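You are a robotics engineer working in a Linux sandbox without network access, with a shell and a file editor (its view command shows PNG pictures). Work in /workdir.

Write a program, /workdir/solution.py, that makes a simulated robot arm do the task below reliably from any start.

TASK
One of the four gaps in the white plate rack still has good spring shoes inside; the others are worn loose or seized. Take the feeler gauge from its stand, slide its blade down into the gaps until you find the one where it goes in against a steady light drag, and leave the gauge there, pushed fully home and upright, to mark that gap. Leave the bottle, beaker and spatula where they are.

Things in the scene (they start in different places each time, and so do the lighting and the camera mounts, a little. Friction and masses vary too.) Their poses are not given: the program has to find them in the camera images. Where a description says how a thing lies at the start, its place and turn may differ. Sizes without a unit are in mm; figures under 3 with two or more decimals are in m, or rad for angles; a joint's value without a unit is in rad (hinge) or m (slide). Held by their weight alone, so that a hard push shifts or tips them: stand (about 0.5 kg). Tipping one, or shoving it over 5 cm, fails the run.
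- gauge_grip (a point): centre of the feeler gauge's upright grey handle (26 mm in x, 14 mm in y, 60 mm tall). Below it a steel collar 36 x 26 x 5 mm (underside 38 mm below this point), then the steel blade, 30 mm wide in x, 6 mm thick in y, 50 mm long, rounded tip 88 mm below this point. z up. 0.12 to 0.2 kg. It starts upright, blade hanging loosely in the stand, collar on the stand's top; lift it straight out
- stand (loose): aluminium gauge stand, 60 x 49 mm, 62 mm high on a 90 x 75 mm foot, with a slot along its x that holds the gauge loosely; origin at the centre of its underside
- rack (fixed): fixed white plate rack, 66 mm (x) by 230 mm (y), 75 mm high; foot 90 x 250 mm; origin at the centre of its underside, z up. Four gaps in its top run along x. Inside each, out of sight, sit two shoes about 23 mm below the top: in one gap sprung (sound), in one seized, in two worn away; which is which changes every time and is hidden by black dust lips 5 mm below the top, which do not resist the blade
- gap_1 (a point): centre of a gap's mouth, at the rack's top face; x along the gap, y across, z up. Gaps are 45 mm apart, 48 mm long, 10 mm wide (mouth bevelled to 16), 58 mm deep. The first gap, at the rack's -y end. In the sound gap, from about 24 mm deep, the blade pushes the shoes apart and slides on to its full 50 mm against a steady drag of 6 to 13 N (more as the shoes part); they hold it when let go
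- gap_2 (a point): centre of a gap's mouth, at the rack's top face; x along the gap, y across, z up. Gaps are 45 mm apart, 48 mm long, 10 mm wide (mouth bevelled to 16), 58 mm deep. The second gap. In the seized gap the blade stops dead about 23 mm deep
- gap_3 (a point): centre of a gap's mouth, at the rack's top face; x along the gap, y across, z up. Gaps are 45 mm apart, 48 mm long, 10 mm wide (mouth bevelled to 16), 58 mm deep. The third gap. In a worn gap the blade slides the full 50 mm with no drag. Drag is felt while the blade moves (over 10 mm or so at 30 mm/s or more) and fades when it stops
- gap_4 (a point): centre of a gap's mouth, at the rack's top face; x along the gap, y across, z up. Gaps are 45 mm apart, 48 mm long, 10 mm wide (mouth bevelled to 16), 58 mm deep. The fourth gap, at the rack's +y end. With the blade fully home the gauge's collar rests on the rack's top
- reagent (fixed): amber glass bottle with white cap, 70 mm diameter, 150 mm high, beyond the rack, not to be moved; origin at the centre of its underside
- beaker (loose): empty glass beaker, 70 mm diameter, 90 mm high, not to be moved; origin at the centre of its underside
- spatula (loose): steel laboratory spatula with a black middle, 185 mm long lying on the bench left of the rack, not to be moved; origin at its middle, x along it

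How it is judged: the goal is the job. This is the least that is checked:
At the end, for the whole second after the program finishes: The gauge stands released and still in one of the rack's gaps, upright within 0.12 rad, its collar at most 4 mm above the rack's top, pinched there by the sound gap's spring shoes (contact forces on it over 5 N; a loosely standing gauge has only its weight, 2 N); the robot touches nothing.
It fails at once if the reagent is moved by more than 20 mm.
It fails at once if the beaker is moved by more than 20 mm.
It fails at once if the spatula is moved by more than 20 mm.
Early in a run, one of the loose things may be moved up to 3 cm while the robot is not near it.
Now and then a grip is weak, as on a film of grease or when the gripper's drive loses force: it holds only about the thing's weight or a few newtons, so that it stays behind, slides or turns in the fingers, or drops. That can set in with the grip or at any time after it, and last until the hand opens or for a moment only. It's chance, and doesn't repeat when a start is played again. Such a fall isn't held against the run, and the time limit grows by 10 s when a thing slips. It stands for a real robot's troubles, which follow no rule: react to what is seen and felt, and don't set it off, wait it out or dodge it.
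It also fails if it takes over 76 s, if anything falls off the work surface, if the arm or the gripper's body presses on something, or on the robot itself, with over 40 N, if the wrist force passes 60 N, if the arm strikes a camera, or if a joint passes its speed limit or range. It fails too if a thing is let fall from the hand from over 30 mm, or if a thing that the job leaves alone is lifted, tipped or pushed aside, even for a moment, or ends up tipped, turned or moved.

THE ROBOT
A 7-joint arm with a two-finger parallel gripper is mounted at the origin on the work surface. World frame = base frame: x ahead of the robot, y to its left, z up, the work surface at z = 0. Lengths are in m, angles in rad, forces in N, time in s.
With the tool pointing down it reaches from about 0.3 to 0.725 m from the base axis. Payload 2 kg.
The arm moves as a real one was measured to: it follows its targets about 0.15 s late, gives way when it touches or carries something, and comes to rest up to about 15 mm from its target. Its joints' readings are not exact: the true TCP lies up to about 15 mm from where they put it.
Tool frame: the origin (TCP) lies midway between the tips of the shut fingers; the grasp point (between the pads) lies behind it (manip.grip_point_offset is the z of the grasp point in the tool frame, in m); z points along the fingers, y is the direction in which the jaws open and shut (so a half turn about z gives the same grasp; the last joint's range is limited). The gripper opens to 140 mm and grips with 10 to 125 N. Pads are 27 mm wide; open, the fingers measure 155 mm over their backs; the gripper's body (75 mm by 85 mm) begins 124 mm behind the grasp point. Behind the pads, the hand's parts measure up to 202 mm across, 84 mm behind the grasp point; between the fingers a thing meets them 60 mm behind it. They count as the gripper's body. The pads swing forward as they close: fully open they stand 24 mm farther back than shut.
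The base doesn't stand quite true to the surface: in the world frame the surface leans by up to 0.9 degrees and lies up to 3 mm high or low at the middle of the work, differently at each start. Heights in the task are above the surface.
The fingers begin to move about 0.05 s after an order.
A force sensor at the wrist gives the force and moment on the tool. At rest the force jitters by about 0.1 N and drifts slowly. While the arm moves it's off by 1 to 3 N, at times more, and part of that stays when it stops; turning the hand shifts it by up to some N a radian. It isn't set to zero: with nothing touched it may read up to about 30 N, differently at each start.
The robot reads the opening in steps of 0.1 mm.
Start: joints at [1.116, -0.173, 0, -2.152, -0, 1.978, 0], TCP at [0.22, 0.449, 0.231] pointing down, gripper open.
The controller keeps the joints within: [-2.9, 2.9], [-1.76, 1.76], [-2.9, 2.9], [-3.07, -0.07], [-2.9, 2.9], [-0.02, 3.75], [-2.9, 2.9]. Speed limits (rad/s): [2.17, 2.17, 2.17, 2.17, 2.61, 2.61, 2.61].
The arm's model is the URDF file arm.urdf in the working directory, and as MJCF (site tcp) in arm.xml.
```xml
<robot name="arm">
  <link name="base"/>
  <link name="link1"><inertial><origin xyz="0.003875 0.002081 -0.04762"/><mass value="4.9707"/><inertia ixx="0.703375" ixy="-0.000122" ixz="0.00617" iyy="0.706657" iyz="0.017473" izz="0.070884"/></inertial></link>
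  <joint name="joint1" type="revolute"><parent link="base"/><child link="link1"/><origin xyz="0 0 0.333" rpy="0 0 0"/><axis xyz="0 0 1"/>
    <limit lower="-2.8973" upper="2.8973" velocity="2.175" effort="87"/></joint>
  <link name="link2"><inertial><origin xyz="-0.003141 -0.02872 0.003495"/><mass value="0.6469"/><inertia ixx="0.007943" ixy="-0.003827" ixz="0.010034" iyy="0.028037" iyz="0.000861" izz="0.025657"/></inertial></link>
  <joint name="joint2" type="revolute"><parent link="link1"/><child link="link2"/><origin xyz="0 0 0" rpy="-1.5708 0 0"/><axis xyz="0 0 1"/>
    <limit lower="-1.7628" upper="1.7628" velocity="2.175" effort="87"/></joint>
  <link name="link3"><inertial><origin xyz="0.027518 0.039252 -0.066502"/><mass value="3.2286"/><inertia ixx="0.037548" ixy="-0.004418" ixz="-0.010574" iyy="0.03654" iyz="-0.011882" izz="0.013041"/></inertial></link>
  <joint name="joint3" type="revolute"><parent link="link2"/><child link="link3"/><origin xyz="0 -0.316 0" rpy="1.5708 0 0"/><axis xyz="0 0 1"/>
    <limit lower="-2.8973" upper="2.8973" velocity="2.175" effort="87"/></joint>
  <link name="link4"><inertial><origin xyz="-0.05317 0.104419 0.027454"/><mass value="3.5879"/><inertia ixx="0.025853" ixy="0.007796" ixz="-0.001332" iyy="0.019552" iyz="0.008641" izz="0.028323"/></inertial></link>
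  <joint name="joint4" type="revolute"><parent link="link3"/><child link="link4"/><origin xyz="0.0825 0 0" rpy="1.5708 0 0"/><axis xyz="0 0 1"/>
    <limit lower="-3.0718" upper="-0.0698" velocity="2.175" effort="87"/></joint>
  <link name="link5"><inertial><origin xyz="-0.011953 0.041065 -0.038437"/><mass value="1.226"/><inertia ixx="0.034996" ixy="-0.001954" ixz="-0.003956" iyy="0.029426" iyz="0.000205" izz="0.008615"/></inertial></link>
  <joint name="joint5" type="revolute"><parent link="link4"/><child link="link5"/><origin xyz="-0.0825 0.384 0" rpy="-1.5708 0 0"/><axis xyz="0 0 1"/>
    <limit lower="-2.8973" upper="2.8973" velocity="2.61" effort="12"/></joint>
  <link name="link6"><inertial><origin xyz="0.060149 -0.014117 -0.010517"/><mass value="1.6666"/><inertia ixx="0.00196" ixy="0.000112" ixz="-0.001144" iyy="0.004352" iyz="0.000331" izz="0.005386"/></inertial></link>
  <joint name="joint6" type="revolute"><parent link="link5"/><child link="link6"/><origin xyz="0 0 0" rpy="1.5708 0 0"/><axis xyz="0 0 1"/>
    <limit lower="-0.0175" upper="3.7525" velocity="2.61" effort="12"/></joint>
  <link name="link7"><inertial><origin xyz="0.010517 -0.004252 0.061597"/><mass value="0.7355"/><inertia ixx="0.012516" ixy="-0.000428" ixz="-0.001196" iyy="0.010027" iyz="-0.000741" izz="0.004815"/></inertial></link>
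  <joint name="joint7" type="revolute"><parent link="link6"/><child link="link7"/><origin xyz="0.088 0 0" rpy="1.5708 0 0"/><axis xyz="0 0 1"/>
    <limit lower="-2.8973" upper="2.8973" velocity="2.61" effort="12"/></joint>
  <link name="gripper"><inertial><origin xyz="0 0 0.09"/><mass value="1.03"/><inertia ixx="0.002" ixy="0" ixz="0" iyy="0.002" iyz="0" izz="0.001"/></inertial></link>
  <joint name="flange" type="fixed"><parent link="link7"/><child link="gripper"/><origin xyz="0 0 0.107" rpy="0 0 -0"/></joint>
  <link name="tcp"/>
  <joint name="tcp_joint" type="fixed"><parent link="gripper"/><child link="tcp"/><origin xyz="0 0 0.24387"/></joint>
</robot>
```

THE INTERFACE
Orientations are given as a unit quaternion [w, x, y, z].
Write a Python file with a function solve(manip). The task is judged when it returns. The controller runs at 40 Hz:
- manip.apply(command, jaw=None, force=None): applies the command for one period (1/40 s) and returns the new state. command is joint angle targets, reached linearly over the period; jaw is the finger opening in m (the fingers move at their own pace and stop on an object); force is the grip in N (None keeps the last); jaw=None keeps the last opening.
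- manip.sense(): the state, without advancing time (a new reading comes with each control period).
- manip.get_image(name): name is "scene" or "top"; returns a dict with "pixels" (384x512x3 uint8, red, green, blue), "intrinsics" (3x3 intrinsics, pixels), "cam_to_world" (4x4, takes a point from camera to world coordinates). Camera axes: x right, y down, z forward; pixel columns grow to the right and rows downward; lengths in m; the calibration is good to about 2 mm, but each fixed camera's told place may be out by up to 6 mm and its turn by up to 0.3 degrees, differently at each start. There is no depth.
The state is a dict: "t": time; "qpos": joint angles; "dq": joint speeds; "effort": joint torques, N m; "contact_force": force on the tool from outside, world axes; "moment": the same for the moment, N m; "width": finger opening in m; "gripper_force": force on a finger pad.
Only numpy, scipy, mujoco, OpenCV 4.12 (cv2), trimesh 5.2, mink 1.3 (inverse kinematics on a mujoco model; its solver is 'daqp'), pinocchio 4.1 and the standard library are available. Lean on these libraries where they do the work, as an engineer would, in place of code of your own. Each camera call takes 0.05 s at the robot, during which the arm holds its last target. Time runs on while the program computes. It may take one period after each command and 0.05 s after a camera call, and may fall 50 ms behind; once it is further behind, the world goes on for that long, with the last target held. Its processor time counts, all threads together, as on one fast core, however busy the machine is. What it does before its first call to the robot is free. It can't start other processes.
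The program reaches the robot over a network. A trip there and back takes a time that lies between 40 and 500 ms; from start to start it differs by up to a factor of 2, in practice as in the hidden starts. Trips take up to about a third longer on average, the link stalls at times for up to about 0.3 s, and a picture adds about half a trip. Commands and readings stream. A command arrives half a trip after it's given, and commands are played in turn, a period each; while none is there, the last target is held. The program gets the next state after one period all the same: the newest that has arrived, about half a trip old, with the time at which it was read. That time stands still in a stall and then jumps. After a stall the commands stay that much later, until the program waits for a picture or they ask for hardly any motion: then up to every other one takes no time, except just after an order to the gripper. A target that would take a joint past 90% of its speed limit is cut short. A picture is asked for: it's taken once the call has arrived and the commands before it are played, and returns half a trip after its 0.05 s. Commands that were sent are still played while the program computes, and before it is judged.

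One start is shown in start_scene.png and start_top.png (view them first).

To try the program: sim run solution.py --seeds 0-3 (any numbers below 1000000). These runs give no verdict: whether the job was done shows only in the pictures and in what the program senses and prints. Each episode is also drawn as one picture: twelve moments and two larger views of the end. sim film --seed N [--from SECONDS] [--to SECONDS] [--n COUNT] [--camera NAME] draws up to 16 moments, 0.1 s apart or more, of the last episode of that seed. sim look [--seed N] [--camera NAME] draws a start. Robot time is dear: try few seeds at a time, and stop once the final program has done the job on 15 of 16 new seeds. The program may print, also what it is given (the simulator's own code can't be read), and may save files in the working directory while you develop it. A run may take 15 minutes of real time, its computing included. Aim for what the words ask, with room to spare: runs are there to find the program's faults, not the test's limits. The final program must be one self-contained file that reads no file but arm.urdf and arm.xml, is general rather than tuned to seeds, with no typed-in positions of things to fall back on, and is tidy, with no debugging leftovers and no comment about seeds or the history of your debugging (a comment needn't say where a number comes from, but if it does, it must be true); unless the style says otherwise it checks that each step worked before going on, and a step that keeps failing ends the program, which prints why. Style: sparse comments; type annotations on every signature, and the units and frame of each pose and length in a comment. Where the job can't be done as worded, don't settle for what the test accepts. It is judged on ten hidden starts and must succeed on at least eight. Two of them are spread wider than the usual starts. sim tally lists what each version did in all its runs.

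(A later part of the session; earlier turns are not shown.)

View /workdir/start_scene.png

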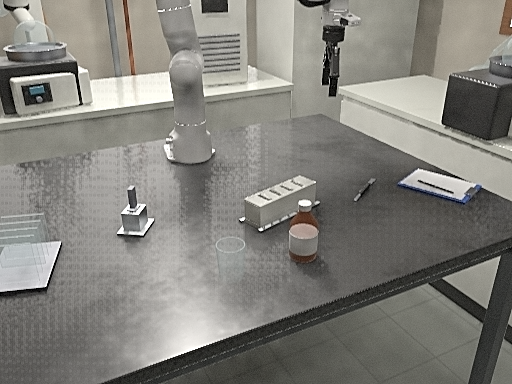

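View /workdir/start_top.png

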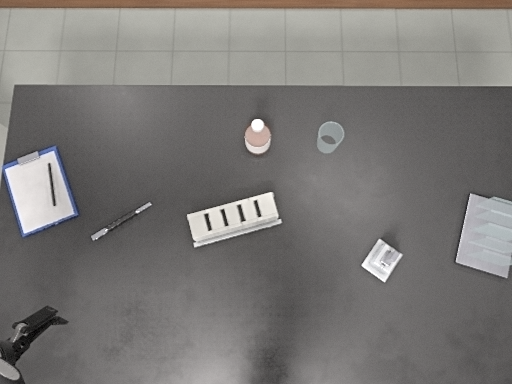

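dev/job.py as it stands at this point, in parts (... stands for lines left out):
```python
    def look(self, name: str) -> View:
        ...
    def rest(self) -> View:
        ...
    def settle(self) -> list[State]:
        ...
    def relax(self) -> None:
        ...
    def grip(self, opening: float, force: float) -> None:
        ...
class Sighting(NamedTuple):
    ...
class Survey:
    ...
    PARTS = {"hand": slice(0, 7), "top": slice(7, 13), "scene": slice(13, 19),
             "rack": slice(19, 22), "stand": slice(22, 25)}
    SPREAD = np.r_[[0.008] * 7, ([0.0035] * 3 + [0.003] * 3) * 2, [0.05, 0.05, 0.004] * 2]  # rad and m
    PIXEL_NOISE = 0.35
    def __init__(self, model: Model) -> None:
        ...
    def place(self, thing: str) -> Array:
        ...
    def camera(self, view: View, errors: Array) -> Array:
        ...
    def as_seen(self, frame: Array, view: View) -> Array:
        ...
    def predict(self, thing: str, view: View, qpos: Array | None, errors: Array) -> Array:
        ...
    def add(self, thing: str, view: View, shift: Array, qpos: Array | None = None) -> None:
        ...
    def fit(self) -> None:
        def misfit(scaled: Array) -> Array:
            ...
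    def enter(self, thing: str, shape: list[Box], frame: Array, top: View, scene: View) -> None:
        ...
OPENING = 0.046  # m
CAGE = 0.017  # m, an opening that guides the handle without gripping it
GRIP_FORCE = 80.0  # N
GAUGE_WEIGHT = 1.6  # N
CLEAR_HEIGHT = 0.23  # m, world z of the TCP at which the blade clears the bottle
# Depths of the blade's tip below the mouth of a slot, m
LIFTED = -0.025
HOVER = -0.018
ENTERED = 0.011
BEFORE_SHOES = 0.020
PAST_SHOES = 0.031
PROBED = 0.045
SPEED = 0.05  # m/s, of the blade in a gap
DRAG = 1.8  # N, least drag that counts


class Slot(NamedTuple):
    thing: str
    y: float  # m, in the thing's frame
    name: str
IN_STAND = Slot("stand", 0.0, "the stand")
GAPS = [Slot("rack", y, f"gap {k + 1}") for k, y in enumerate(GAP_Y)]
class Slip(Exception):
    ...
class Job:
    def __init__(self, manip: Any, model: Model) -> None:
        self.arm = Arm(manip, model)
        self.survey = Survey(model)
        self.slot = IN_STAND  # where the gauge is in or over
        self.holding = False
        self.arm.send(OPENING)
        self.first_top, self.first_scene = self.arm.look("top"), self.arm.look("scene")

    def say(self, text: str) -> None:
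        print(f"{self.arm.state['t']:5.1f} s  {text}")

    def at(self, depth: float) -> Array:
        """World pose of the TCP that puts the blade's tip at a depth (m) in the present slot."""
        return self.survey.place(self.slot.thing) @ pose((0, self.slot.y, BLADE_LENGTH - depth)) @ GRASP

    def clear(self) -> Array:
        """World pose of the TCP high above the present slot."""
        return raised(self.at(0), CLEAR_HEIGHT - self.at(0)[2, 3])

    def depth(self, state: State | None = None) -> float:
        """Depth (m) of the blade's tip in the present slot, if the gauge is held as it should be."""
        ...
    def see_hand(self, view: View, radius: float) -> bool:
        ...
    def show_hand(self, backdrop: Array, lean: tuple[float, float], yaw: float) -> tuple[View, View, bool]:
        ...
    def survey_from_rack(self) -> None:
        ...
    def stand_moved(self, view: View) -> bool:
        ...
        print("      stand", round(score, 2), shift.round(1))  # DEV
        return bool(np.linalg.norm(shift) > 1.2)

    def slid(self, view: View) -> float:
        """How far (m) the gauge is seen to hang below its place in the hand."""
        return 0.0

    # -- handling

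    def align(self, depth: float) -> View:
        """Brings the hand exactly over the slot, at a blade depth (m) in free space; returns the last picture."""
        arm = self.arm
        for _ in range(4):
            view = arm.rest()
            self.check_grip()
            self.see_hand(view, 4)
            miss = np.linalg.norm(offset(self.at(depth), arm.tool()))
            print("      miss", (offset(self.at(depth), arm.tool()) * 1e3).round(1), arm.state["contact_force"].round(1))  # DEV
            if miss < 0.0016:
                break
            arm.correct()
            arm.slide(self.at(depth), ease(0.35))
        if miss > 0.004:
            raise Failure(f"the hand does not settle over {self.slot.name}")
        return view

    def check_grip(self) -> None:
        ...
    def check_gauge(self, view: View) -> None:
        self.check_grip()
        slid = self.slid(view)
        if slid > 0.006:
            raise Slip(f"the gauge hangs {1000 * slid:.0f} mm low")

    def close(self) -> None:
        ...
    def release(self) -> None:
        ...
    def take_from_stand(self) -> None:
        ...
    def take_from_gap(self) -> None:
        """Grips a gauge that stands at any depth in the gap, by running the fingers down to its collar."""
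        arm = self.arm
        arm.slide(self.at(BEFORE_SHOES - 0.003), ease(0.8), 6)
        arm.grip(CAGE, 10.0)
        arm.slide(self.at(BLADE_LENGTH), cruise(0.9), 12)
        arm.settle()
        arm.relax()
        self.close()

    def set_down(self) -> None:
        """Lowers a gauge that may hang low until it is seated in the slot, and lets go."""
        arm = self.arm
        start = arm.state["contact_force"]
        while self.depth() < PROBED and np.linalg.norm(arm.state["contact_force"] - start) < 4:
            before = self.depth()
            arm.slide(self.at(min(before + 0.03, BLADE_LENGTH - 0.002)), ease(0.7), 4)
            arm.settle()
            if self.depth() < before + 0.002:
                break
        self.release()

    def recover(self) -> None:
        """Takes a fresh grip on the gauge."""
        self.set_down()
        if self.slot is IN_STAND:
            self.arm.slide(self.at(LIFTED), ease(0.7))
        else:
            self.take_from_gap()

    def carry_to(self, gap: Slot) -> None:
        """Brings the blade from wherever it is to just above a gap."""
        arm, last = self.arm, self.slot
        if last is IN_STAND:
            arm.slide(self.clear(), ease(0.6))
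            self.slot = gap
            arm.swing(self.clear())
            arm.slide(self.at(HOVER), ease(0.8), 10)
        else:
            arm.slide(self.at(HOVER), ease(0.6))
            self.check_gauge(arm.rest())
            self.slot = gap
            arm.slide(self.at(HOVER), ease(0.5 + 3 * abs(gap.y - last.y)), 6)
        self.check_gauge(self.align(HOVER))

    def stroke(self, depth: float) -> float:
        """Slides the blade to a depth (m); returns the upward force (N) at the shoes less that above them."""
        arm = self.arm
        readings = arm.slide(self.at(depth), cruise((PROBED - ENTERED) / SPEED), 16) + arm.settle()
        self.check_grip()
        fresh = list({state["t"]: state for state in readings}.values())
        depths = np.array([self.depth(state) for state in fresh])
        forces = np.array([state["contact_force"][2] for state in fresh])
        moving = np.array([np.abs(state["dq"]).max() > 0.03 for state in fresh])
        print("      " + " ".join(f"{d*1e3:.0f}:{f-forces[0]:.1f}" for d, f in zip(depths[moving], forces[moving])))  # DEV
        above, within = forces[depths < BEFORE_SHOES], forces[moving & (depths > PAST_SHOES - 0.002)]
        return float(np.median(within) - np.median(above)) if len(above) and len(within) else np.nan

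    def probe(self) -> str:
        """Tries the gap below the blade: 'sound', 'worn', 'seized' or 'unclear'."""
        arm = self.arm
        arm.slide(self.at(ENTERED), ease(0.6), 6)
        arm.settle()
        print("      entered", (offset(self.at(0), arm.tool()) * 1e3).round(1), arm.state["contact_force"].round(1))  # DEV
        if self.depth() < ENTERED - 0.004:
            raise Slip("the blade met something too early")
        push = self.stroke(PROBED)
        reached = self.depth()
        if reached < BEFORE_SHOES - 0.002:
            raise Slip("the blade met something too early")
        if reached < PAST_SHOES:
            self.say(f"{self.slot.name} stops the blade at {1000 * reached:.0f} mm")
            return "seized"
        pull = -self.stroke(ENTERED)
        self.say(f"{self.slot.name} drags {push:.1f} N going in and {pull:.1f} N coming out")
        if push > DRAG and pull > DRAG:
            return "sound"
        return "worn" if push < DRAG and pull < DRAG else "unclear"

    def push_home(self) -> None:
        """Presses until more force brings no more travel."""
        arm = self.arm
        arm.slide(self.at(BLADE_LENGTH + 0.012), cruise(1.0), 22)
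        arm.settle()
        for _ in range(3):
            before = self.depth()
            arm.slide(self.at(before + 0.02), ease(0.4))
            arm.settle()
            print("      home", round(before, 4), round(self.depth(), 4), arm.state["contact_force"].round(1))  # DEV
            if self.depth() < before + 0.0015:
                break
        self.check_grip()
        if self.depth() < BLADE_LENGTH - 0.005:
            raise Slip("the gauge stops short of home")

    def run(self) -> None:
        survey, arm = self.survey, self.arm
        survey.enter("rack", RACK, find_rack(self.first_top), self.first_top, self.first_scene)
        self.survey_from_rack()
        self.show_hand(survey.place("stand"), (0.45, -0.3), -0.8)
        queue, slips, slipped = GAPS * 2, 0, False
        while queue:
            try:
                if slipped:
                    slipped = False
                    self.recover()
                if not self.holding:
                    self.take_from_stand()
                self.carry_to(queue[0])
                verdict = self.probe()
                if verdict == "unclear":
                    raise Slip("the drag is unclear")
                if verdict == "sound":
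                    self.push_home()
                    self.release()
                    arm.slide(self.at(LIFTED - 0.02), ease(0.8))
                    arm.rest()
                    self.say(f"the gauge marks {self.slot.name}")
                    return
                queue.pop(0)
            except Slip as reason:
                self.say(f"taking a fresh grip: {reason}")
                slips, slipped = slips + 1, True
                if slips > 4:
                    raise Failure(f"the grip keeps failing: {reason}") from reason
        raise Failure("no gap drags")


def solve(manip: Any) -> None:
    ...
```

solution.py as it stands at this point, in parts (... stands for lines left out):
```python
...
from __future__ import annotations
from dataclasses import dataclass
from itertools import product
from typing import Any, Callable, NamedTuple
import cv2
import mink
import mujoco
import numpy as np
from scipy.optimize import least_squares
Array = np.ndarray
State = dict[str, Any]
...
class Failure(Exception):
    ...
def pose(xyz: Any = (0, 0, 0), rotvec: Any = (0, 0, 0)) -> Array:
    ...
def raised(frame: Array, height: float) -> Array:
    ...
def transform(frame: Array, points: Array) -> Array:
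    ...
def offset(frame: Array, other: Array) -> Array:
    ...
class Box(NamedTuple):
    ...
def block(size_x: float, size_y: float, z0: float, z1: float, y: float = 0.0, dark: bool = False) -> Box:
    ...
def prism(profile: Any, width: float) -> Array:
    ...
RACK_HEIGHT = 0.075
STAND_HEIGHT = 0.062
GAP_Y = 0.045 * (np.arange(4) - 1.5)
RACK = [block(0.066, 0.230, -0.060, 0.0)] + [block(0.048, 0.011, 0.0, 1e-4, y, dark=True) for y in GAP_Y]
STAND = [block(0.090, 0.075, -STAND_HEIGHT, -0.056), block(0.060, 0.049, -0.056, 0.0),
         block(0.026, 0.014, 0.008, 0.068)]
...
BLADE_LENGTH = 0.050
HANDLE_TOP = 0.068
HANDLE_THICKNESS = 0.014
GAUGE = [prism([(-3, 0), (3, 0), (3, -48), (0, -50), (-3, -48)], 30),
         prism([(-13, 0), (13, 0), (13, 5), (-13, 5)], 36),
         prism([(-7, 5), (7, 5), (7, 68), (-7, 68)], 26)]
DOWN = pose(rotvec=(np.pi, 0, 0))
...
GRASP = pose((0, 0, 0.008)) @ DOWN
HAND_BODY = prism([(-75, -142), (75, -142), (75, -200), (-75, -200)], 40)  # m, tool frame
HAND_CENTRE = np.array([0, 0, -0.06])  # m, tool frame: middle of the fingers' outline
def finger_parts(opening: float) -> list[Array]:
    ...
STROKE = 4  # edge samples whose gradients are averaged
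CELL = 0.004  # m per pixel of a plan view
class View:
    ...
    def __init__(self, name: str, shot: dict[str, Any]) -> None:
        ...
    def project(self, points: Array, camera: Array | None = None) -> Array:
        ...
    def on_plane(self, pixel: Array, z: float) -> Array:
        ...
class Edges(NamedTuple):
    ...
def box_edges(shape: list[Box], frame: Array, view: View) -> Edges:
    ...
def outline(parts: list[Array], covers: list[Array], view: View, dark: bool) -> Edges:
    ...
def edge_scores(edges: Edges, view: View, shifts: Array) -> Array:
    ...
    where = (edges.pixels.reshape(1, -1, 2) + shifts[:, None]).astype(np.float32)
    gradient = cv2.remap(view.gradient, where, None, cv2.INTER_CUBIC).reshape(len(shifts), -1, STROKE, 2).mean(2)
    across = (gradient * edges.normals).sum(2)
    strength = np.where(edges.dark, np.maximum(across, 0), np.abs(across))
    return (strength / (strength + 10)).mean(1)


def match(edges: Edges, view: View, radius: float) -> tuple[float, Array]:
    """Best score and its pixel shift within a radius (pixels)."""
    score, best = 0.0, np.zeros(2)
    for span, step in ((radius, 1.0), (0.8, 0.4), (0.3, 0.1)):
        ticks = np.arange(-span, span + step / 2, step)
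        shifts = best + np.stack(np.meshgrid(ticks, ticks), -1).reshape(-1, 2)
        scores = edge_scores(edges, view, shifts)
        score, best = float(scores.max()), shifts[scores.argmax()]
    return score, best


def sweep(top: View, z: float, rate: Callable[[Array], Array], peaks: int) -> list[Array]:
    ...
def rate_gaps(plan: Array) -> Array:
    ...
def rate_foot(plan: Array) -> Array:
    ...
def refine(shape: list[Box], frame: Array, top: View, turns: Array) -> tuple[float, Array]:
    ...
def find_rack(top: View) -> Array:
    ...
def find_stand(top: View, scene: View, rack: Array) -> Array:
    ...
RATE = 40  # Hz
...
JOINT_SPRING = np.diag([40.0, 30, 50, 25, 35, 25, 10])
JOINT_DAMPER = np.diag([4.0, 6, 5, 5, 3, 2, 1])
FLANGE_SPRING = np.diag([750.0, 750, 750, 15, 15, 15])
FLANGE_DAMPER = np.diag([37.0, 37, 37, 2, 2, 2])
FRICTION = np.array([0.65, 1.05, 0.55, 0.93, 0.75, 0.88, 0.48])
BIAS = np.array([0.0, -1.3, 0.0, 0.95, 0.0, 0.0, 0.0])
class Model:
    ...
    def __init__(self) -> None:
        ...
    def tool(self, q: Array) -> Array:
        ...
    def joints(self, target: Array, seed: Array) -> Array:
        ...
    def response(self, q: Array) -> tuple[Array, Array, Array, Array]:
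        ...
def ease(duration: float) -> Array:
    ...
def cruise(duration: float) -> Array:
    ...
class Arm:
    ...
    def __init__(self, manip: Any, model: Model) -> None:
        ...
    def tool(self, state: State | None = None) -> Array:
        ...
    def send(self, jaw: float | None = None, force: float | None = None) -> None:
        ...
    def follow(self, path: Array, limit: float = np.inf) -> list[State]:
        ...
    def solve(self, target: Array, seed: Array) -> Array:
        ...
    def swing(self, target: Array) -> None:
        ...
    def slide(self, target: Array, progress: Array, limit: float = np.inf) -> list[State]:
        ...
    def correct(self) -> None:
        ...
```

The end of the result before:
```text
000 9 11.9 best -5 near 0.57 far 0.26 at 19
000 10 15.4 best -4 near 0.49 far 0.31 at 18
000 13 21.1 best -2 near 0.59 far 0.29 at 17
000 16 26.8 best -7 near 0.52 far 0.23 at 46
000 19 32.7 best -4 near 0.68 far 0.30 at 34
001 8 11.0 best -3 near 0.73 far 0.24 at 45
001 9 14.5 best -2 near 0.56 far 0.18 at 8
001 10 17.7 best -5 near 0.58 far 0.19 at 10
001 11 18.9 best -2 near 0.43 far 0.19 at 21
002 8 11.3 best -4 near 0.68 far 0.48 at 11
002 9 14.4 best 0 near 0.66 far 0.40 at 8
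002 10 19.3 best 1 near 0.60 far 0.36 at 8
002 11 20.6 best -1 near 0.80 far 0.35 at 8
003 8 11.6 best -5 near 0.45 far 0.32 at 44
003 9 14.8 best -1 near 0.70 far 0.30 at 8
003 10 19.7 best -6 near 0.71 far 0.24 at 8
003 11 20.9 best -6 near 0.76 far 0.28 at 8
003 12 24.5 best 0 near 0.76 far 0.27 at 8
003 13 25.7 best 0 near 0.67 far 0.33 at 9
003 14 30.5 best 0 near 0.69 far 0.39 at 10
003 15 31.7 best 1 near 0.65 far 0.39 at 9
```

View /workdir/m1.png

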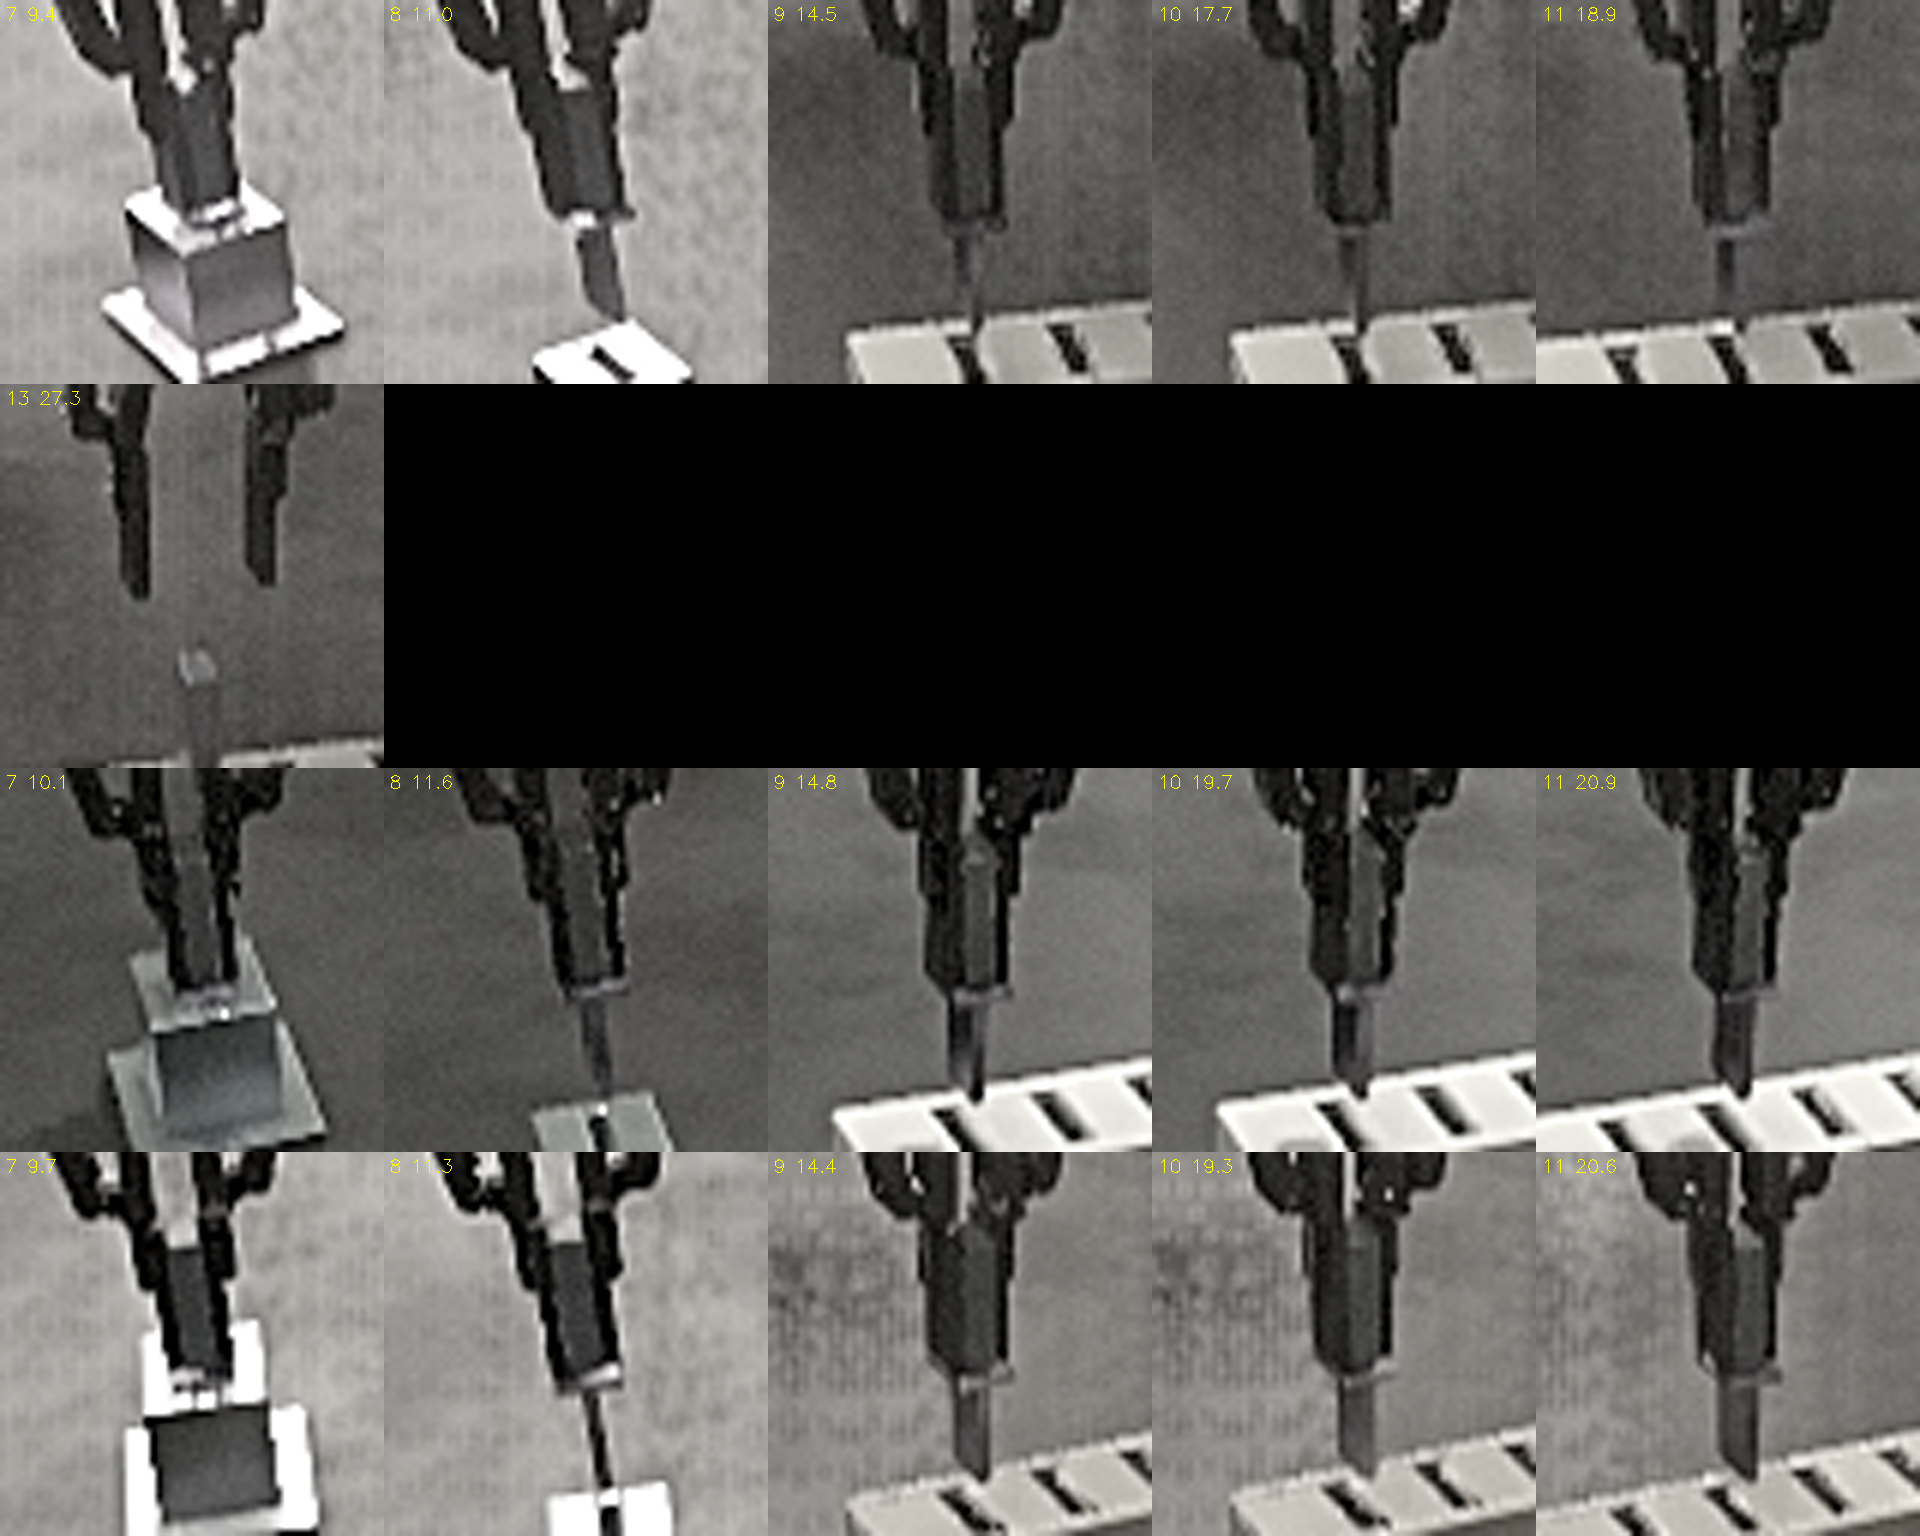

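```bash
cd /workdir; python - <<'E'
j=open('dev/job.py').read()
def rep(a,b,new):
    global j
    i=j.index(a); k=j.index(b,i); j=j[:i]+new+j[k:]
rep("    def slid(","    # -- handling",'''    def gauge_score(self, view: View, frame: Array) -> float:
        """How well the scene picture shows the gauge at a world pose."""
        gauge, tool = self.survey.as_seen(frame, view), self.survey.as_seen(self.arm.tool(), view)
        fingers = [transform(tool, part) for part in finger_parts(self.arm.state["width"])]
        edges = outline([transform(gauge, part) for part in GAUGE], fingers + self.hiders(view), view, False)
        return float(edge_scores(edges, view, grid(0.6, 0.6), self.first_scene).max())

    def hiders(self, view: View) -> list[Array]:
        """Corners (m, world frame as seen) of what hides the blade in a slot."""
        mouth = self.survey.as_seen(self.survey.place(self.slot.thing) @ pose((0, self.slot.y, 0)), view)
        return [transform(mouth, prism([(-5, -8), (5, -8), (5, -60), (-5, -60)], 36))]

    def drop_seen(self, view: View, frame: Array, drops: Array) -> tuple[float, float]:
        """Best score, and its distance (m) among those given, for the gauge below a world pose."""
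        scores = [self.gauge_score(view, raised(frame, -drop)) for drop in drops]
        print("      gauge", " ".join(f"{1e3*d:.0f}:{100*s:.0f}" for d, s in zip(drops, scores)))  # DEV
        return max(scores), float(drops[np.argmax(scores)])

    def find_in_gaps(self) -> Slot | None:
        """The gap in which the gauge stands, if any."""
        self.arm.slide(self.clear(), ease(0.7))
        view, scores = self.arm.rest(), []
        for self.slot in GAPS:
            scores.append(self.drop_seen(view, self.seat(), -np.arange(0, 0.031, 0.003))[0])
        return GAPS[int(np.argmax(scores))] if max(scores) > 0.35 else None

''')
rep("    def at(self","    def clear(",'''    def seat(self, slot: Slot | None = None) -> Array:
        """World pose of the gauge when it is fully home in a slot, by default the present one."""
        slot = slot or self.slot
        return self.survey.place(slot.thing) @ pose((0, slot.y, 0))

    def at(self, depth: float) -> Array:
        """World pose of the TCP that puts the blade's tip at a depth (m) in the present slot."""
        return raised(self.seat(), BLADE_LENGTH - depth) @ GRASP

''')
j=j.replace("self.survey.as_seen(self.survey.place(self.slot.thing) @ pose((0, self.slot.y, 0)), view)","self.survey.as_seen(self.seat(), view)")
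j=j.replace('''        slid = self.slid(view)
        if slid > 0.006:''','''        slid = self.drop_seen(view, self.arm.tool() @ np.linalg.inv(GRASP), np.arange(-0.003, 0.055, 0.003))[1]
        if slid > 0.007:''')
j=j.replace('''            if miss < 0.0016:
                break
''','''            if self.holding and miss > 0.008:
                raise Slip("the blade is caught")
            if miss < 0.0016:
                break
''')
rep("    def set_down","    def carry_to",'''    def set_down(self) -> None:
        """Lowers a gauge that may hang low until it is seated in the nearest slot."""
        arm = self.arm
        self.slot = min([IN_STAND] + GAPS, key=lambda slot: np.linalg.norm(offset(self.seat(slot), arm.tool())[:2]))
        arm.slide(self.at(self.depth()), ease(0.3))
        while self.depth() < PROBED - 0.002:
            target = min(self.depth() + 0.03, BLADE_LENGTH - 0.002)
            arm.slide(self.at(target), ease(0.7), 4)
            arm.settle()
            if self.depth() < target - 0.004:
                break

    def recover(self) -> None:
        """Takes a fresh grip on the gauge, or gets ready to take it from the stand."""
        gripped = self.holding and self.arm.state["width"] > 0.008
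        if gripped:
            self.set_down()
        self.release()
        if not gripped and not self.over_gauge:
            gap = self.find_in_gaps()
            if gap is None:
                raise Failure("the gauge has fallen out of reach")
            self.slot = gap
            self.arm.swing(self.clear())
        if self.slot is IN_STAND:
            self.arm.slide(self.at(LIFTED), ease(0.7))
        else:
            self.over_gauge = False
            self.take_from_gap()
            self.over_gauge = True

''')
j=j.replace("        self.holding = False\n        self.arm.send","        self.holding = False\n        self.over_gauge = True  # whether a lost gauge must be in that slot\n        self.arm.send")
j=j.replace("            self.slot = gap\n            arm.swing(self.clear())\n            arm.slide(self.at(HOVER)","            self.slot, self.over_gauge = gap, False\n            arm.swing(self.clear())\n            arm.slide(self.at(HOVER)")
j=j.replace("            self.slot = gap\n            arm.slide(self.at(HOVER), ease(0.5","            self.slot, self.over_gauge = gap, False\n            arm.slide(self.at(HOVER), ease(0.5")
j=j.replace("        self.check_gauge(self.align(HOVER))\n","        self.check_gauge(self.align(HOVER))\n        self.over_gauge = True\n")
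j=j.replace("arm.slide(self.at(HOVER), ease(0.6))\n","arm.slide(self.at(HOVER), ease(0.7))\n")
rep("    def stroke","    def push_home",'''    def stroke(self, depth: float) -> float:
        """Slides the blade to a depth (m); returns the wrist's upward force (N) while it moved between the shoes."""
        arm = self.arm
        readings = arm.slide(self.at(depth), cruise((PROBED - ENTERED) / SPEED), 14) + arm.settle()
        self.check_grip()
        fresh = {state["t"]: state for state in readings if np.abs(state["dq"]).max() > 0.03}.values()
        print("      " + " ".join(f"{self.depth(s)*1e3:.0f}:{s['contact_force'][2]:.1f}" for s in fresh))  # DEV
        forces = [state["contact_force"][2] for state in fresh if SHOES[0] < self.depth(state) < SHOES[1]]
        return float(np.median(forces)) if len(forces) >= 3 else np.nan

    def probe(self) -> str:
        """Tries the gap below the blade: 'sound', 'worn' or 'seized'."""
        arm = self.arm
        arm.slide(self.at(ENTERED), ease(0.6), 6)
        free = np.median([state["contact_force"][2] for state in arm.settle()[-4:]])
        print("      entered", (offset(self.at(0), arm.tool()) * 1e3).round(1), arm.state["contact_force"].round(1))  # DEV
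        if self.depth() < ENTERED - 0.004:
            raise Slip("the blade met something at the mouth")
        for _ in range(2):
            push = self.stroke(PROBED) - free
            if self.depth() < BEFORE_SHOES:
                raise Slip("the blade met something above the shoes")
            if self.depth() < PAST_SHOES:
                self.say(f"{self.slot.name} stops the blade at {1000 * self.depth():.0f} mm")
                return "seized"
            pull = free - self.stroke(ENTERED)
            self.say(f"{self.slot.name} drags {push:.1f} N going in and {pull:.1f} N coming out")
            # The sum is free of the sensor's drift; a gauge that slides in the fingers drags one way only.
            if push + pull > SOUND_DRAG and min(push, pull) > 1.0:
                return "sound"
            if push + pull < WORN_DRAG and push < 2.0:
                return "worn"
        raise Slip("the drag is unclear")

''')
j=j.replace('''BEFORE_SHOES = 0.020
PAST_SHOES = 0.031''','''BEFORE_SHOES = 0.017
PAST_SHOES = 0.030
SHOES = (0.027, 0.041)''').replace("DRAG = 1.8  # N, least drag that counts","SOUND_DRAG = 3.8  # N, in plus out\nWORN_DRAG = 2.6  # N, in plus out")
rep("                verdict = self.probe()","                queue.pop",'''                if self.probe() == "sound":
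                    self.push_home()
                    self.leave()
                    self.say(f"the gauge marks {self.slot.name}")
                    return
''')
j=j.replace("    def run(self)",'''    def leave(self) -> None:
        self.release()
        self.arm.slide(self.at(LIFTED - 0.02), ease(0.8))
        score, drop = self.drop_seen(self.arm.rest(), self.seat(), -np.arange(-0.003, 0.031, 0.003))
        if score < 0.25 or drop < -0.007:
            raise Slip("the gauge is not seen to be home")

    def run(self)''').replace("        survey, arm = self.survey, self.arm\n        survey.enter","        survey = self.survey\n        survey.enter")
j=j.replace("arm.slide(self.at(BEFORE_SHOES - 0.003), ease(0.8), 6)","arm.slide(self.at(BEFORE_SHOES), ease(0.9), 6)")
open('dev/job.py','w').write(j)
s=open('dev/base.py').read()
s=s.replace('''        ticks = np.arange(-span, span + step / 2, step)
        shifts = best + np.stack(np.meshgrid(ticks, ticks), -1).reshape(-1, 2)
''','''        shifts = best + grid(span, step)
''').replace("def match(",'''def grid(radius: float, step: float) -> Array:
    """A square of pixel shifts."""
    ticks = np.arange(-radius, radius + step / 2, step)
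    return np.stack(np.meshgrid(ticks, ticks), -1).reshape(-1, 2)


def match(''')
open('dev/base.py','w').write(s)
E
cat > dev/mk.sh <<'E'
cat dev/base.py dev/job.py dev/wrap.py > dev/run.py
cat dev/base.py dev/job.py | grep -v '# DEV$' > solution.py
E
sh dev/mk.sh; sim run dev/run.py --seeds 3,7,8 || sim run dev/run.py --seeds 3
```

```text
seed 3: ran (34.28 s, 0.53 s of it while the program computed)
  peaks (forces smoothed over 0.04 s; joint_speed as a share of its limit): {'wrist_N': 22.28, 'joint_speed': 0.6}
  printed:
          hand scene 0.73 [1.1 2.7]
          hand top 0.65 [-1.4  1.6]
          hand scene 0.57 [ 0.9 -0.2]
          hand top 0.6 [ 2.4 -2.8]
          hand scene 0.6 [-0.3 -0.2]
          miss [-1.1  0.4  0.1] [ 3.9 -0.6  0.2]
          stand 0.67 [-0.1  0.5]
          at grasp [-0.3 -0.1  0.3] [ 4.1 -0.3  0. ]
          closed [3.5 0.  2.5] 0.012969000000000001 0.0501
          gauge -3:51 0:43 3:30 6:20 9:10 12:11 15:9 18:11 21:12 24:14 27:11 30:8 33:6 36:6 39:7 42:6 45:9 48:7 51:6 54:6
          hand scene 0.69 [ 0.  -0.1]
          miss [-0.  -0.6 -0.2] [ 4.   0.1 -1.7]
          gauge -3:76 0:75 3:48 6:43 9:39 12:33 15:22 18:16 21:19 24:21 27:23 30:19 33:22 36:23 39:23 42:21 45:20 48:22 51:18 54:16
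          entered [-0.1 -0.6 10.8] [ 3.8 -0.2 -1.7]
          11:-0.7 12:-0.6 12:-0.9 13:-0.8 14:-0.7 17:-1.7 18:-1.6 19:-1.4 21:-1.8 22:-1.5 23:-1.4 26:19.6 26:6.0 25:4.9
     16.3 s  gap 1 stops the blade at 26 mm
          gauge -3:73 0:71 3:44 6:37 9:27 12:27 15:21 18:14 21:20 24:19 27:18 30:16 33:16 36:17 39:18 42:22 45:23 48:18 51:17 54:18
          hand scene 0.64 [-0.3 -0.3]
          miss [-0.1 -0.6 -0.3] [ 4.5 -0.4 -1.6]
          gauge -3:72 0:71 3:45 6:36 9:31 12:27 15:18 18:22 21:21 24:22 27:23 30:21 33:19 36:22 39:23 42:23 45:27 48:24 51:18 54:17
          entered [-0.1 -0.5 10.7] [ 4.  -0.4 -1.6]
          12:-0.1 14:-0.8 14:-0.8 15:-1.5 17:-2.0 17:-1.8 18:-1.9 19:-2.1 20:-2.2 23:-1.8 24:-1.7 25:-1.6 26:-1.7 27:-2.0 28:-1.7 31:-1.6 32:-2.0 33:-1.9 34:-1.9 35:-1.7 37:-1.3 38:-0.7 40:-1.1 41:-1.8 43:-1.9 43:-2.3 44:-2.6 44:-2.3
          44:-2.6 44:-2.2 43:-2.4 42:-2.6 39:-1.9 38:-1.4 36:-1.4 34:-1.2 33:-1.4 32:-1.4 31:-1.9 29:-1.2 28:-1.1 26:-1.3 25:-1.7 24:-1.4 23:-1.1 22:-0.5 20:-1.4 19:-1.3 18:-1.8 17:-1.3 16:-1.2 15:-1.5 13:-1.3 12:-0.6 12:-0.5
     22.1 s  gap 2 drags -0.1 N going in and -0.2 N coming out
          gauge -3:75 0:73 3:47 6:42 9:31 12:30 15:18 18:23 21:20 24:22 27:24 30:23 33:18 36:23 39:25 42:23 45:22 48:22 51:18 54:16
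          hand scene 0.69 [-0.2 -0.2]
          miss [ 0.2 -1.  -0.1] [ 4.  -0.2 -1.6]
          gauge -3:62 0:62 3:52 6:25 9:22 12:19 15:15 18:14 21:16 24:15 27:13 30:14 33:13 36:18 39:18 42:18 45:20 48:17 51:13 54:13
          entered [-0.1 -1.  10.8] [ 4.1 -0.2 -1.6]
          11:-0.8 12:-0.6 15:-1.2 17:-2.5 18:-2.8 19:-2.5 20:-2.2 21:-2.1 22:-2.1 25:-1.2 25:-0.9 26:-0.3 27:3.9 27:3.7 28:4.2 28:3.9 29:3.7 29:3.4 30:2.8 31:2.7 33:2.6 34:2.2 34:2.4 36:1.6 37:1.4 39:1.3 40:1.5 40:2.0
          41:-5.2 41:-5.9 40:-6.1 40:-6.1 39:-5.5 38:-5.5 37:-6.1 36:-6.3 36:-6.3 34:-6.3 33:-5.8 31:-6.7 30:-6.5 28:-5.2 27:-3.4 25:-3.1 23:-2.2 22:-1.6 20:-1.5 18:-0.4 16:-1.4 14:-0.8 12:-0.4 11:-0.2 11:-0.3 10:-0.6
     28.0 s  gap 3 drags 4.2 N going in and 4.5 N coming out
          home 0.0515 0.0518 [-1.4 -0.3 22.1]
          gauge 3:69 -0:67 -3:52 -6:31 -9:31 -12:17 -15:14 -18:16 -21:17 -24:19 -27:21 -30:18
     32.9 s  the gauge marks gap 3
    rec 6 t 32.9
seed 7: ran (25.59 s, 0.53 s of it while the program computed)
  peaks (forces smoothed over 0.04 s; joint_speed as a share of its limit): {'wrist_N': 20.02, 'joint_speed': 0.62}
  printed:
          hand scene 0.62 [1.3 0.6]
          hand top 0.59 [-3.1  4.6]
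          hand scene 0.54 [-1.2 -0.9]
          hand top 0.65 [ 2.3 -3.3]
          hand scene 0.48 [0.2 0.2]
          miss [-0.8  0.6  0.8] [ 2.5 -8.2  1.2]
          stand 0.65 [-0.2 -0.2]
          at grasp [-1.   1.4  0.4] [ 2.4 -8.2  0.7]
          closed [ 1.7 -7.8  4.6] 0.012838 0.0503
          gauge -3:53 0:49 3:27 6:19 9:17 12:20 15:13 18:13 21:11 24:11 27:9 30:11 33:10 36:6 39:15 42:25 45:24 48:19 51:13 54:12
          hand scene 0.64 [ 0.  -0.3]
          miss [ 0.3  0.3 -0.4] [ 2.3 -8.3 -0.8]
          gauge -3:65 0:63 3:51 6:27 9:16 12:15 15:19 18:19 21:19 24:19 27:18 30:17 33:20 36:19 39:19 42:17 45:15 48:19 51:18 54:15
          entered [ 0.3  0.3 11. ] [ 2.2 -8.5 -0.6]
          11:0.2 12:0.3 13:0.4 14:-0.3 15:-0.1 16:-0.7 17:-0.9 18:-1.1 19:-1.0 23:-0.3 25:0.8 25:5.3 26:5.2 27:6.2 27:6.4 27:6.0 27:5.8 28:5.4 29:3.5 30:2.8 32:2.6 33:2.7 35:2.3 38:1.6 39:1.5 41:1.0 41:1.4 41:1.4 42:1.4
          43:-3.9 42:-3.7 42:-3.7 42:-3.5 42:-3.4 41:-3.7 41:-3.9 40:-3.9 39:-3.7 38:-4.6 37:-4.1 35:-4.1 34:-3.8 33:-4.1 32:-4.5 30:-4.3 29:-4.0 27:-2.6 25:-1.4 23:-0.9 21:-0.8 20:-0.8 18:-0.8 16:0.7 14:0.8 12:0.5 11:0.7 11:1.0
     19.1 s  gap 1 drags 3.2 N going in and 3.5 N coming out
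          home 0.0511 0.0513 [-1.8 -9.6 20.8]
          gauge 3:58 -0:56 -3:50 -6:40 -9:29 -12:25 -15:24 -18:19 -21:19 -24:18 -27:17 -30:15
     24.2 s  the gauge marks gap 1
    rec 5 t 24.1667
seed 8: ran (38.23 s, 0.55 s of it while the program computed)
  peaks (forces smoothed over 0.04 s; joint_speed as a share of its limit): {'wrist_N': 20.52, 'joint_speed': 0.57}
  printed:
          hand scene 0.72 [4.3 4.3]
          hand top 0.58 [1.4 2.7]
          hand scene 0.86 [-1.  -0.5]
          hand top 0.82 [ 1.3 -2.4]
          hand scene 0.78 [-0.6  0.4]
          miss [-0.3  1.7  0.6] [-0.5  1.   7.5]
          hand scene 0.78 [-0.3  0.6]
          miss [0.2 0.1 0.9] [-0.2  1.4  7. ]
          stand 0.74 [ 0.1 -0.2]
          at grasp [ 0.1 -0.1 -0.1] [-0.1  1.6  7.6]
          closed [-0.5  1.3  8.9] 0.012838 0.0498
          gauge -3:57 0:40 3:38 6:28 9:27 12:27 15:17 18:15 21:13 24:19 27:10 30:11 33:12 36:12 39:11 42:6 45:29 48:38 51:16 54:4
          hand scene 0.69 [-0.7  0.6]
          miss [-0.3 -1.3  0.7] [-0.3  1.3  5.5]
          gauge -3:45 0:43 3:40 6:25 9:27 12:22 15:17 18:15 21:20 24:19 27:16 30:13 33:14 36:15 39:16 42:16 45:18 48:17 51:12 54:20
          entered [ 0.2 -1.3 10.4] [-0.5  1.1  5.2]
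          12:6.3 12:6.2 13:5.9 14:6.2 18:5.0 19:5.4 20:5.6 21:5.7 22:5.5 24:5.7 24:22.0 24:12.0 24:10.4
     18.9 s  gap 1 stops the blade at 25 mm
          gauge -3:41 0:45 3:41 6:31 9:26 12:21 15:14 18:15 21:13 24:16 27:15 30:13 33:17 36:16 39:19 42:19 45:16 48:21 51:21 54:16
          hand scene 0.65 [ 0.  -2.8]
          miss [ 0.3 -1.3 -0.4] [-0.3  0.7  5. ]
          gauge -3:50 0:49 3:44 6:36 9:21 12:20 15:17 18:13 21:13 24:17 27:15 30:15 33:17 36:16 39:18 42:22 45:18 48:22 51:22 54:23
          entered [-0.2 -1.  10.6] [-0.6  0.5  5.3]
          12:6.1 12:6.3 13:6.3 14:5.9 14:6.1 15:5.6 16:5.6 18:5.3 19:5.2 21:5.9 22:6.0 24:5.3 25:5.0 26:5.8 28:5.2 29:5.4 30:5.5 32:5.4 33:5.6 34:5.3 35:4.6 36:5.1 37:5.0 38:5.4 40:5.2 41:5.5 42:5.1 43:4.7 44:4.6 45:4.1
          45:4.1 44:4.3 43:4.6 42:4.3 41:4.8 40:4.7 39:4.2 36:5.9 35:5.8 34:5.6 33:5.8 32:5.5 31:5.2 30:5.3 29:5.1 28:5.6 27:5.3 26:4.8 25:4.7 24:4.8 22:4.7 21:4.4 20:5.2 18:5.2 16:5.4 15:5.6 14:6.3 13:6.2 12:6.5 12:6.1
     25.4 s  gap 2 drags 0.2 N going in and -0.3 N coming out
          gauge -3:46 0:44 3:39 6:33 9:30 12:20 15:12 18:9 21:11 24:13 27:13 30:12 33:15 36:17 39:18 42:18 45:16 48:21 51:22 54:18
          hand scene 0.73 [-0.5  0.4]
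          miss [-0.1 -0.6  0.9] [-0.3  1.   5.3]
          gauge -3:50 0:47 3:43 6:39 9:31 12:26 15:18 18:12 21:14 24:15 27:12 30:14 33:17 36:14 39:15 42:19 45:27 48:30 51:21 54:25
          entered [-0.1 -0.2 11.1] [-0.5  1.1  4.7]
          12:6.1 12:6.2 13:5.9 14:5.6 15:5.4 17:5.2 17:5.7 18:5.6 20:5.5 21:5.7 22:6.7 23:6.4 24:6.1 25:6.2 26:10.4 26:10.4 28:9.4 28:9.2 29:8.9 30:8.8 32:8.8 33:8.3 35:8.3 36:7.8 38:8.2 39:7.5 40:6.8 41:6.5 42:6.2
          43:2.3 42:2.5 42:2.5 41:2.5 41:2.0 40:1.8 40:1.9 39:2.2 38:2.4 37:2.6 35:2.6 34:2.3 33:2.3 31:2.3 30:2.8 29:3.0 27:4.5 25:4.6 23:4.8 21:5.4 20:5.0 18:5.3 16:5.1 15:5.1 13:5.7 13:6.0 12:6.1 11:6.4
     31.7 s  gap 3 drags 3.6 N going in and 2.4 N coming out
          home 0.0505 0.0507 [-4.7  1.4 27.4]
          gauge 3:72 -0:71 -3:57 -6:38 -9:35 -12:31 -15:23 -18:28 -21:28 -24:20 -27:19 -30:19
     36.8 s  the gauge marks gap 3
    rec 7 t 36.8083
seed 3 drawn, picture: /workdir/pics/film_25_3.png
seed 7 drawn, picture: /workdir/pics/film_25_7.png
seed 8 drawn, picture: /workdir/pics/film_25_8.png
3 run
```

```bash
cd /workdir; cat > dev/inj.py <<'E'

_cnt={}; _act=[]
def _hook(name):
    f=getattr(Job,name)
    def g(self,*a):
        r=f(self,*a); _cnt[name]=_cnt.get(name,0)+1
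        for n,k,d,dur in _PLAN:
            if n==name and k==_cnt[name]: _act.append([d,dur]); print('INJECT',n,k,d,dur)
        return r
    setattr(Job,name,g)
for _n in ('close','probe','check_gauge'): _hook(_n)
_ap=_Rec.apply
def _apply(s,c,j=None,f=None):
    if _act:
        a=_act[0]
        if a[0]>0: a[0]-=1
        elif a[1]>0: a[1]-=1; j=0.0150
        else: _act.pop(0); j=0.004
    return _ap(s,c,j,f)
_Rec.apply=_apply
E
(cat dev/run.py dev/inj.py; echo "_PLAN=[('close',1,0,14),('probe',1,3,8),('probe',3,0,18)]") > dev/i1.py
(cat dev/run.py dev/inj.py; echo "_PLAN=[('close',1,0,40),('check_gauge',3,8,8)]") > dev/i2.py
sim run dev/i1.py --seeds 5 | grep -v -E '^ +([0-9-]+:|hand|entered)' ; sim run dev/i2.py --seeds 6 | grep -v -E '^ +([0-9-]+:|hand|entered)'
```

```text
seed 5: ran (68.38 s, 0.42 s of it while the program computed)
  peaks (forces smoothed over 0.04 s; joint_speed as a share of its limit): {'wrist_N': 19.95, 'joint_speed': 0.57}
  printed:
          miss [-0.5  0.5  1. ] [  2.1 -10.5  -2.2]
          stand 0.7 [-0.3 -0.1]
          at grasp [-0.6  1.4  0.2] [  2.7 -10.1  -1.6]
          closed [  2.4 -10.3  -0.7] 0.012969000000000001 0.0502
    INJECT close 1 0 14
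          gauge -3:24 0:30 3:32 6:38 9:39 12:40 15:40 18:17 21:17 24:16 27:13 30:21 33:21 36:20 39:27 42:25 45:25 48:22 51:10 54:8
     11.9 s  taking a fresh grip: the gauge hangs 15 mm low
          miss [0.5 1.7 1.3] [  2.4 -10.3  -2.3]
          miss [ 1.1 -0.4  0.7] [  2.5 -10.1  -1.5]
          stand 0.71 [-0.4 -0.2]
          at grasp [-0.1 -0.9 -0.4] [  2.3 -10.3  -1.9]
          closed [  2.  -10.2   0.2] 0.012969000000000001 0.0495
          gauge -3:39 0:28 3:34 6:30 9:23 12:9 15:9 18:7 21:13 24:14 27:14 30:9 33:10 36:14 39:23 42:24 45:35 48:25 51:13 54:17
          miss [-0.6 -0.5 -0.3] [  2.7 -10.2  -3.1]
          gauge -3:75 0:77 3:67 6:34 9:27 12:24 15:24 18:20 21:17 24:16 27:16 30:15 33:13 36:14 39:11 42:12 45:13 48:15 51:15 54:15
     30.2 s  gap 1 drags 0.8 N going in and -0.5 N coming out
    INJECT probe 1 3 8
     31.5 s  taking a fresh grip: the grip has lost its force
          closed [  2.4 -10.1  -1.8] 0.012838 0.0495
          gauge -3:56 0:69 3:68 6:61 9:35 12:26 15:29 18:28 21:22 24:19 27:19 30:19 33:18 36:18 39:18 42:17 45:18 48:21 51:24 54:22
          miss [-0.4 -0.8 -0.3] [  2.5 -10.4  -3.5]
          gauge -3:77 0:77 3:72 6:64 9:33 12:32 15:30 18:31 21:24 24:23 27:19 30:19 33:21 36:24 39:17 42:21 45:24 48:20 51:26 54:32
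     43.1 s  gap 2 stops the blade at 23 mm
          gauge -3:65 0:73 3:73 6:69 9:36 12:29 15:34 18:27 21:26 24:20 27:21 30:22 33:21 36:19 39:20 42:23 45:17 48:22 51:21 54:21
          miss [-0.4 -0.2 -0.4] [  2.3 -10.4  -3.5]
          gauge -3:65 0:78 3:77 6:71 9:34 12:33 15:36 18:31 21:32 24:29 27:30 30:26 33:25 36:25 39:30 42:31 45:33 48:29 51:41 54:25
     49.1 s  gap 3 drags 0.5 N going in and -0.2 N coming out
    INJECT probe 3 0 18
     50.5 s  taking a fresh grip: the fingers are 4.1 mm apart
          closed [  2.2 -10.3  -2.8] 0.012838 0.0495
          gauge -3:78 0:82 3:81 6:70 9:38 12:36 15:34 18:33 21:28 24:31 27:30 30:32 33:28 36:25 39:32 42:31 45:34 48:44 51:34 54:40
          miss [-0.5 -0.3 -0.5] [  2.3 -10.1  -3.6]
          gauge -3:82 0:81 3:78 6:62 9:40 12:45 15:30 18:34 21:34 24:30 27:23 30:30 33:25 36:25 39:25 42:25 45:33 48:34 51:34 54:33
     62.0 s  gap 4 drags 3.3 N going in and 3.3 N coming out
          home 0.0493 0.0495 [ -1.3 -10.4  15.6]
          gauge 3:67 -0:64 -3:49 -6:33 -9:32 -12:31 -15:29 -18:27 -21:21 -24:24 -27:23 -30:21
     67.0 s  the gauge marks gap 4
    rec 8 t 66.975
seed 5 drawn, picture: /workdir/pics/film_26_5.png
1 run
seed 6: ran (54.22 s, 0.55 s of it while the program computed)
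  peaks (forces smoothed over 0.04 s; joint_speed as a share of its limit): {'wrist_N': 18.83, 'joint_speed': 0.57}
  printed:
          miss [-0.1 -0.3  1.4] [-4.3 10.9  1.5]
          stand 0.85 [-0.2  0. ]
          at grasp [-0.   0.9 -0. ] [-4.3 10.9  1.5]
          closed [-4.3 11.   2.9] 0.012838 0.0503
    INJECT close 1 0 40
     11.5 s  taking a fresh grip: the fingers are 4.1 mm apart
          miss [0.4 1.3 1.4] [-4.4 10.6  1.3]
          miss [0.9 0.1 1. ] [-4.2 11.1  1.3]
          stand 0.85 [-0.3  0. ]
          at grasp [-0.2 -0.1 -0.2] [-4.3 11.2  1.5]
          closed [-4.5 11.7  3.6] 0.012838 0.0497
          gauge -3:82 0:80 3:65 6:57 9:46 12:30 15:20 18:27 21:27 24:16 27:31 30:21 33:19 36:17 39:12 42:25 45:26 48:25 51:19 54:13
          miss [-0.3 -0.2 -1.2] [-4.8 11.4 -0.3]
          gauge -3:64 0:72 3:69 6:61 9:39 12:33 15:30 18:25 21:22 24:23 27:24 30:20 33:21 36:23 39:23 42:22 45:21 48:25 51:28 54:30
     26.2 s  gap 1 drags 0.1 N going in and 0.4 N coming out
          gauge -3:72 0:81 3:80 6:63 9:37 12:36 15:27 18:27 21:27 24:21 27:19 30:24 33:23 36:23 39:25 42:17 45:20 48:20 51:25 54:25
    INJECT check_gauge 3 8 8
          miss [-0.3 -1.  -0.4] [-4.3 10.6  0.1]
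          gauge -3:36 0:34 3:34 6:36 9:38 12:44 15:47 18:56 21:53 24:56 27:42 30:39 33:32 36:27 39:29 42:29 45:29 48:30 51:30 54:30
     28.8 s  taking a fresh grip: the gauge hangs 18 mm low
          closed [-3.9 11.1  0.8] 0.013886 0.0471
     35.2 s  taking a fresh grip: the grip has lost its force
          closed [-3.5 10.9  0.3] 0.012969000000000001 0.0487
          gauge -3:77 0:74 3:61 6:41 9:28 12:25 15:25 18:25 21:26 24:22 27:25 30:28 33:26 36:26 39:29 42:27 45:25 48:27 51:23 54:21
          miss [ 0.5 -0.4 -1.5] [-4.1 11.2 -0.2]
          miss [-0.4 -0.1 -0. ] [-4.1 11.1  0.1]
          gauge -3:78 0:78 3:65 6:36 9:34 12:30 15:25 18:23 21:24 24:24 27:24 30:27 33:25 36:28 39:26 42:27 45:29 48:28 51:23 54:23
     47.8 s  gap 2 drags 4.4 N going in and 3.9 N coming out
          home 0.0515 0.0517 [-7.3 11.2 19.4]
          gauge 3:55 -0:46 -3:43 -6:42 -9:36 -12:34 -15:32 -18:31 -21:35 -24:26 -27:24 -30:21
     52.8 s  the gauge marks gap 2
    rec 9 t 52.8083
seed 6 drawn, picture: /workdir/pics/film_27_6.png
1 run
```

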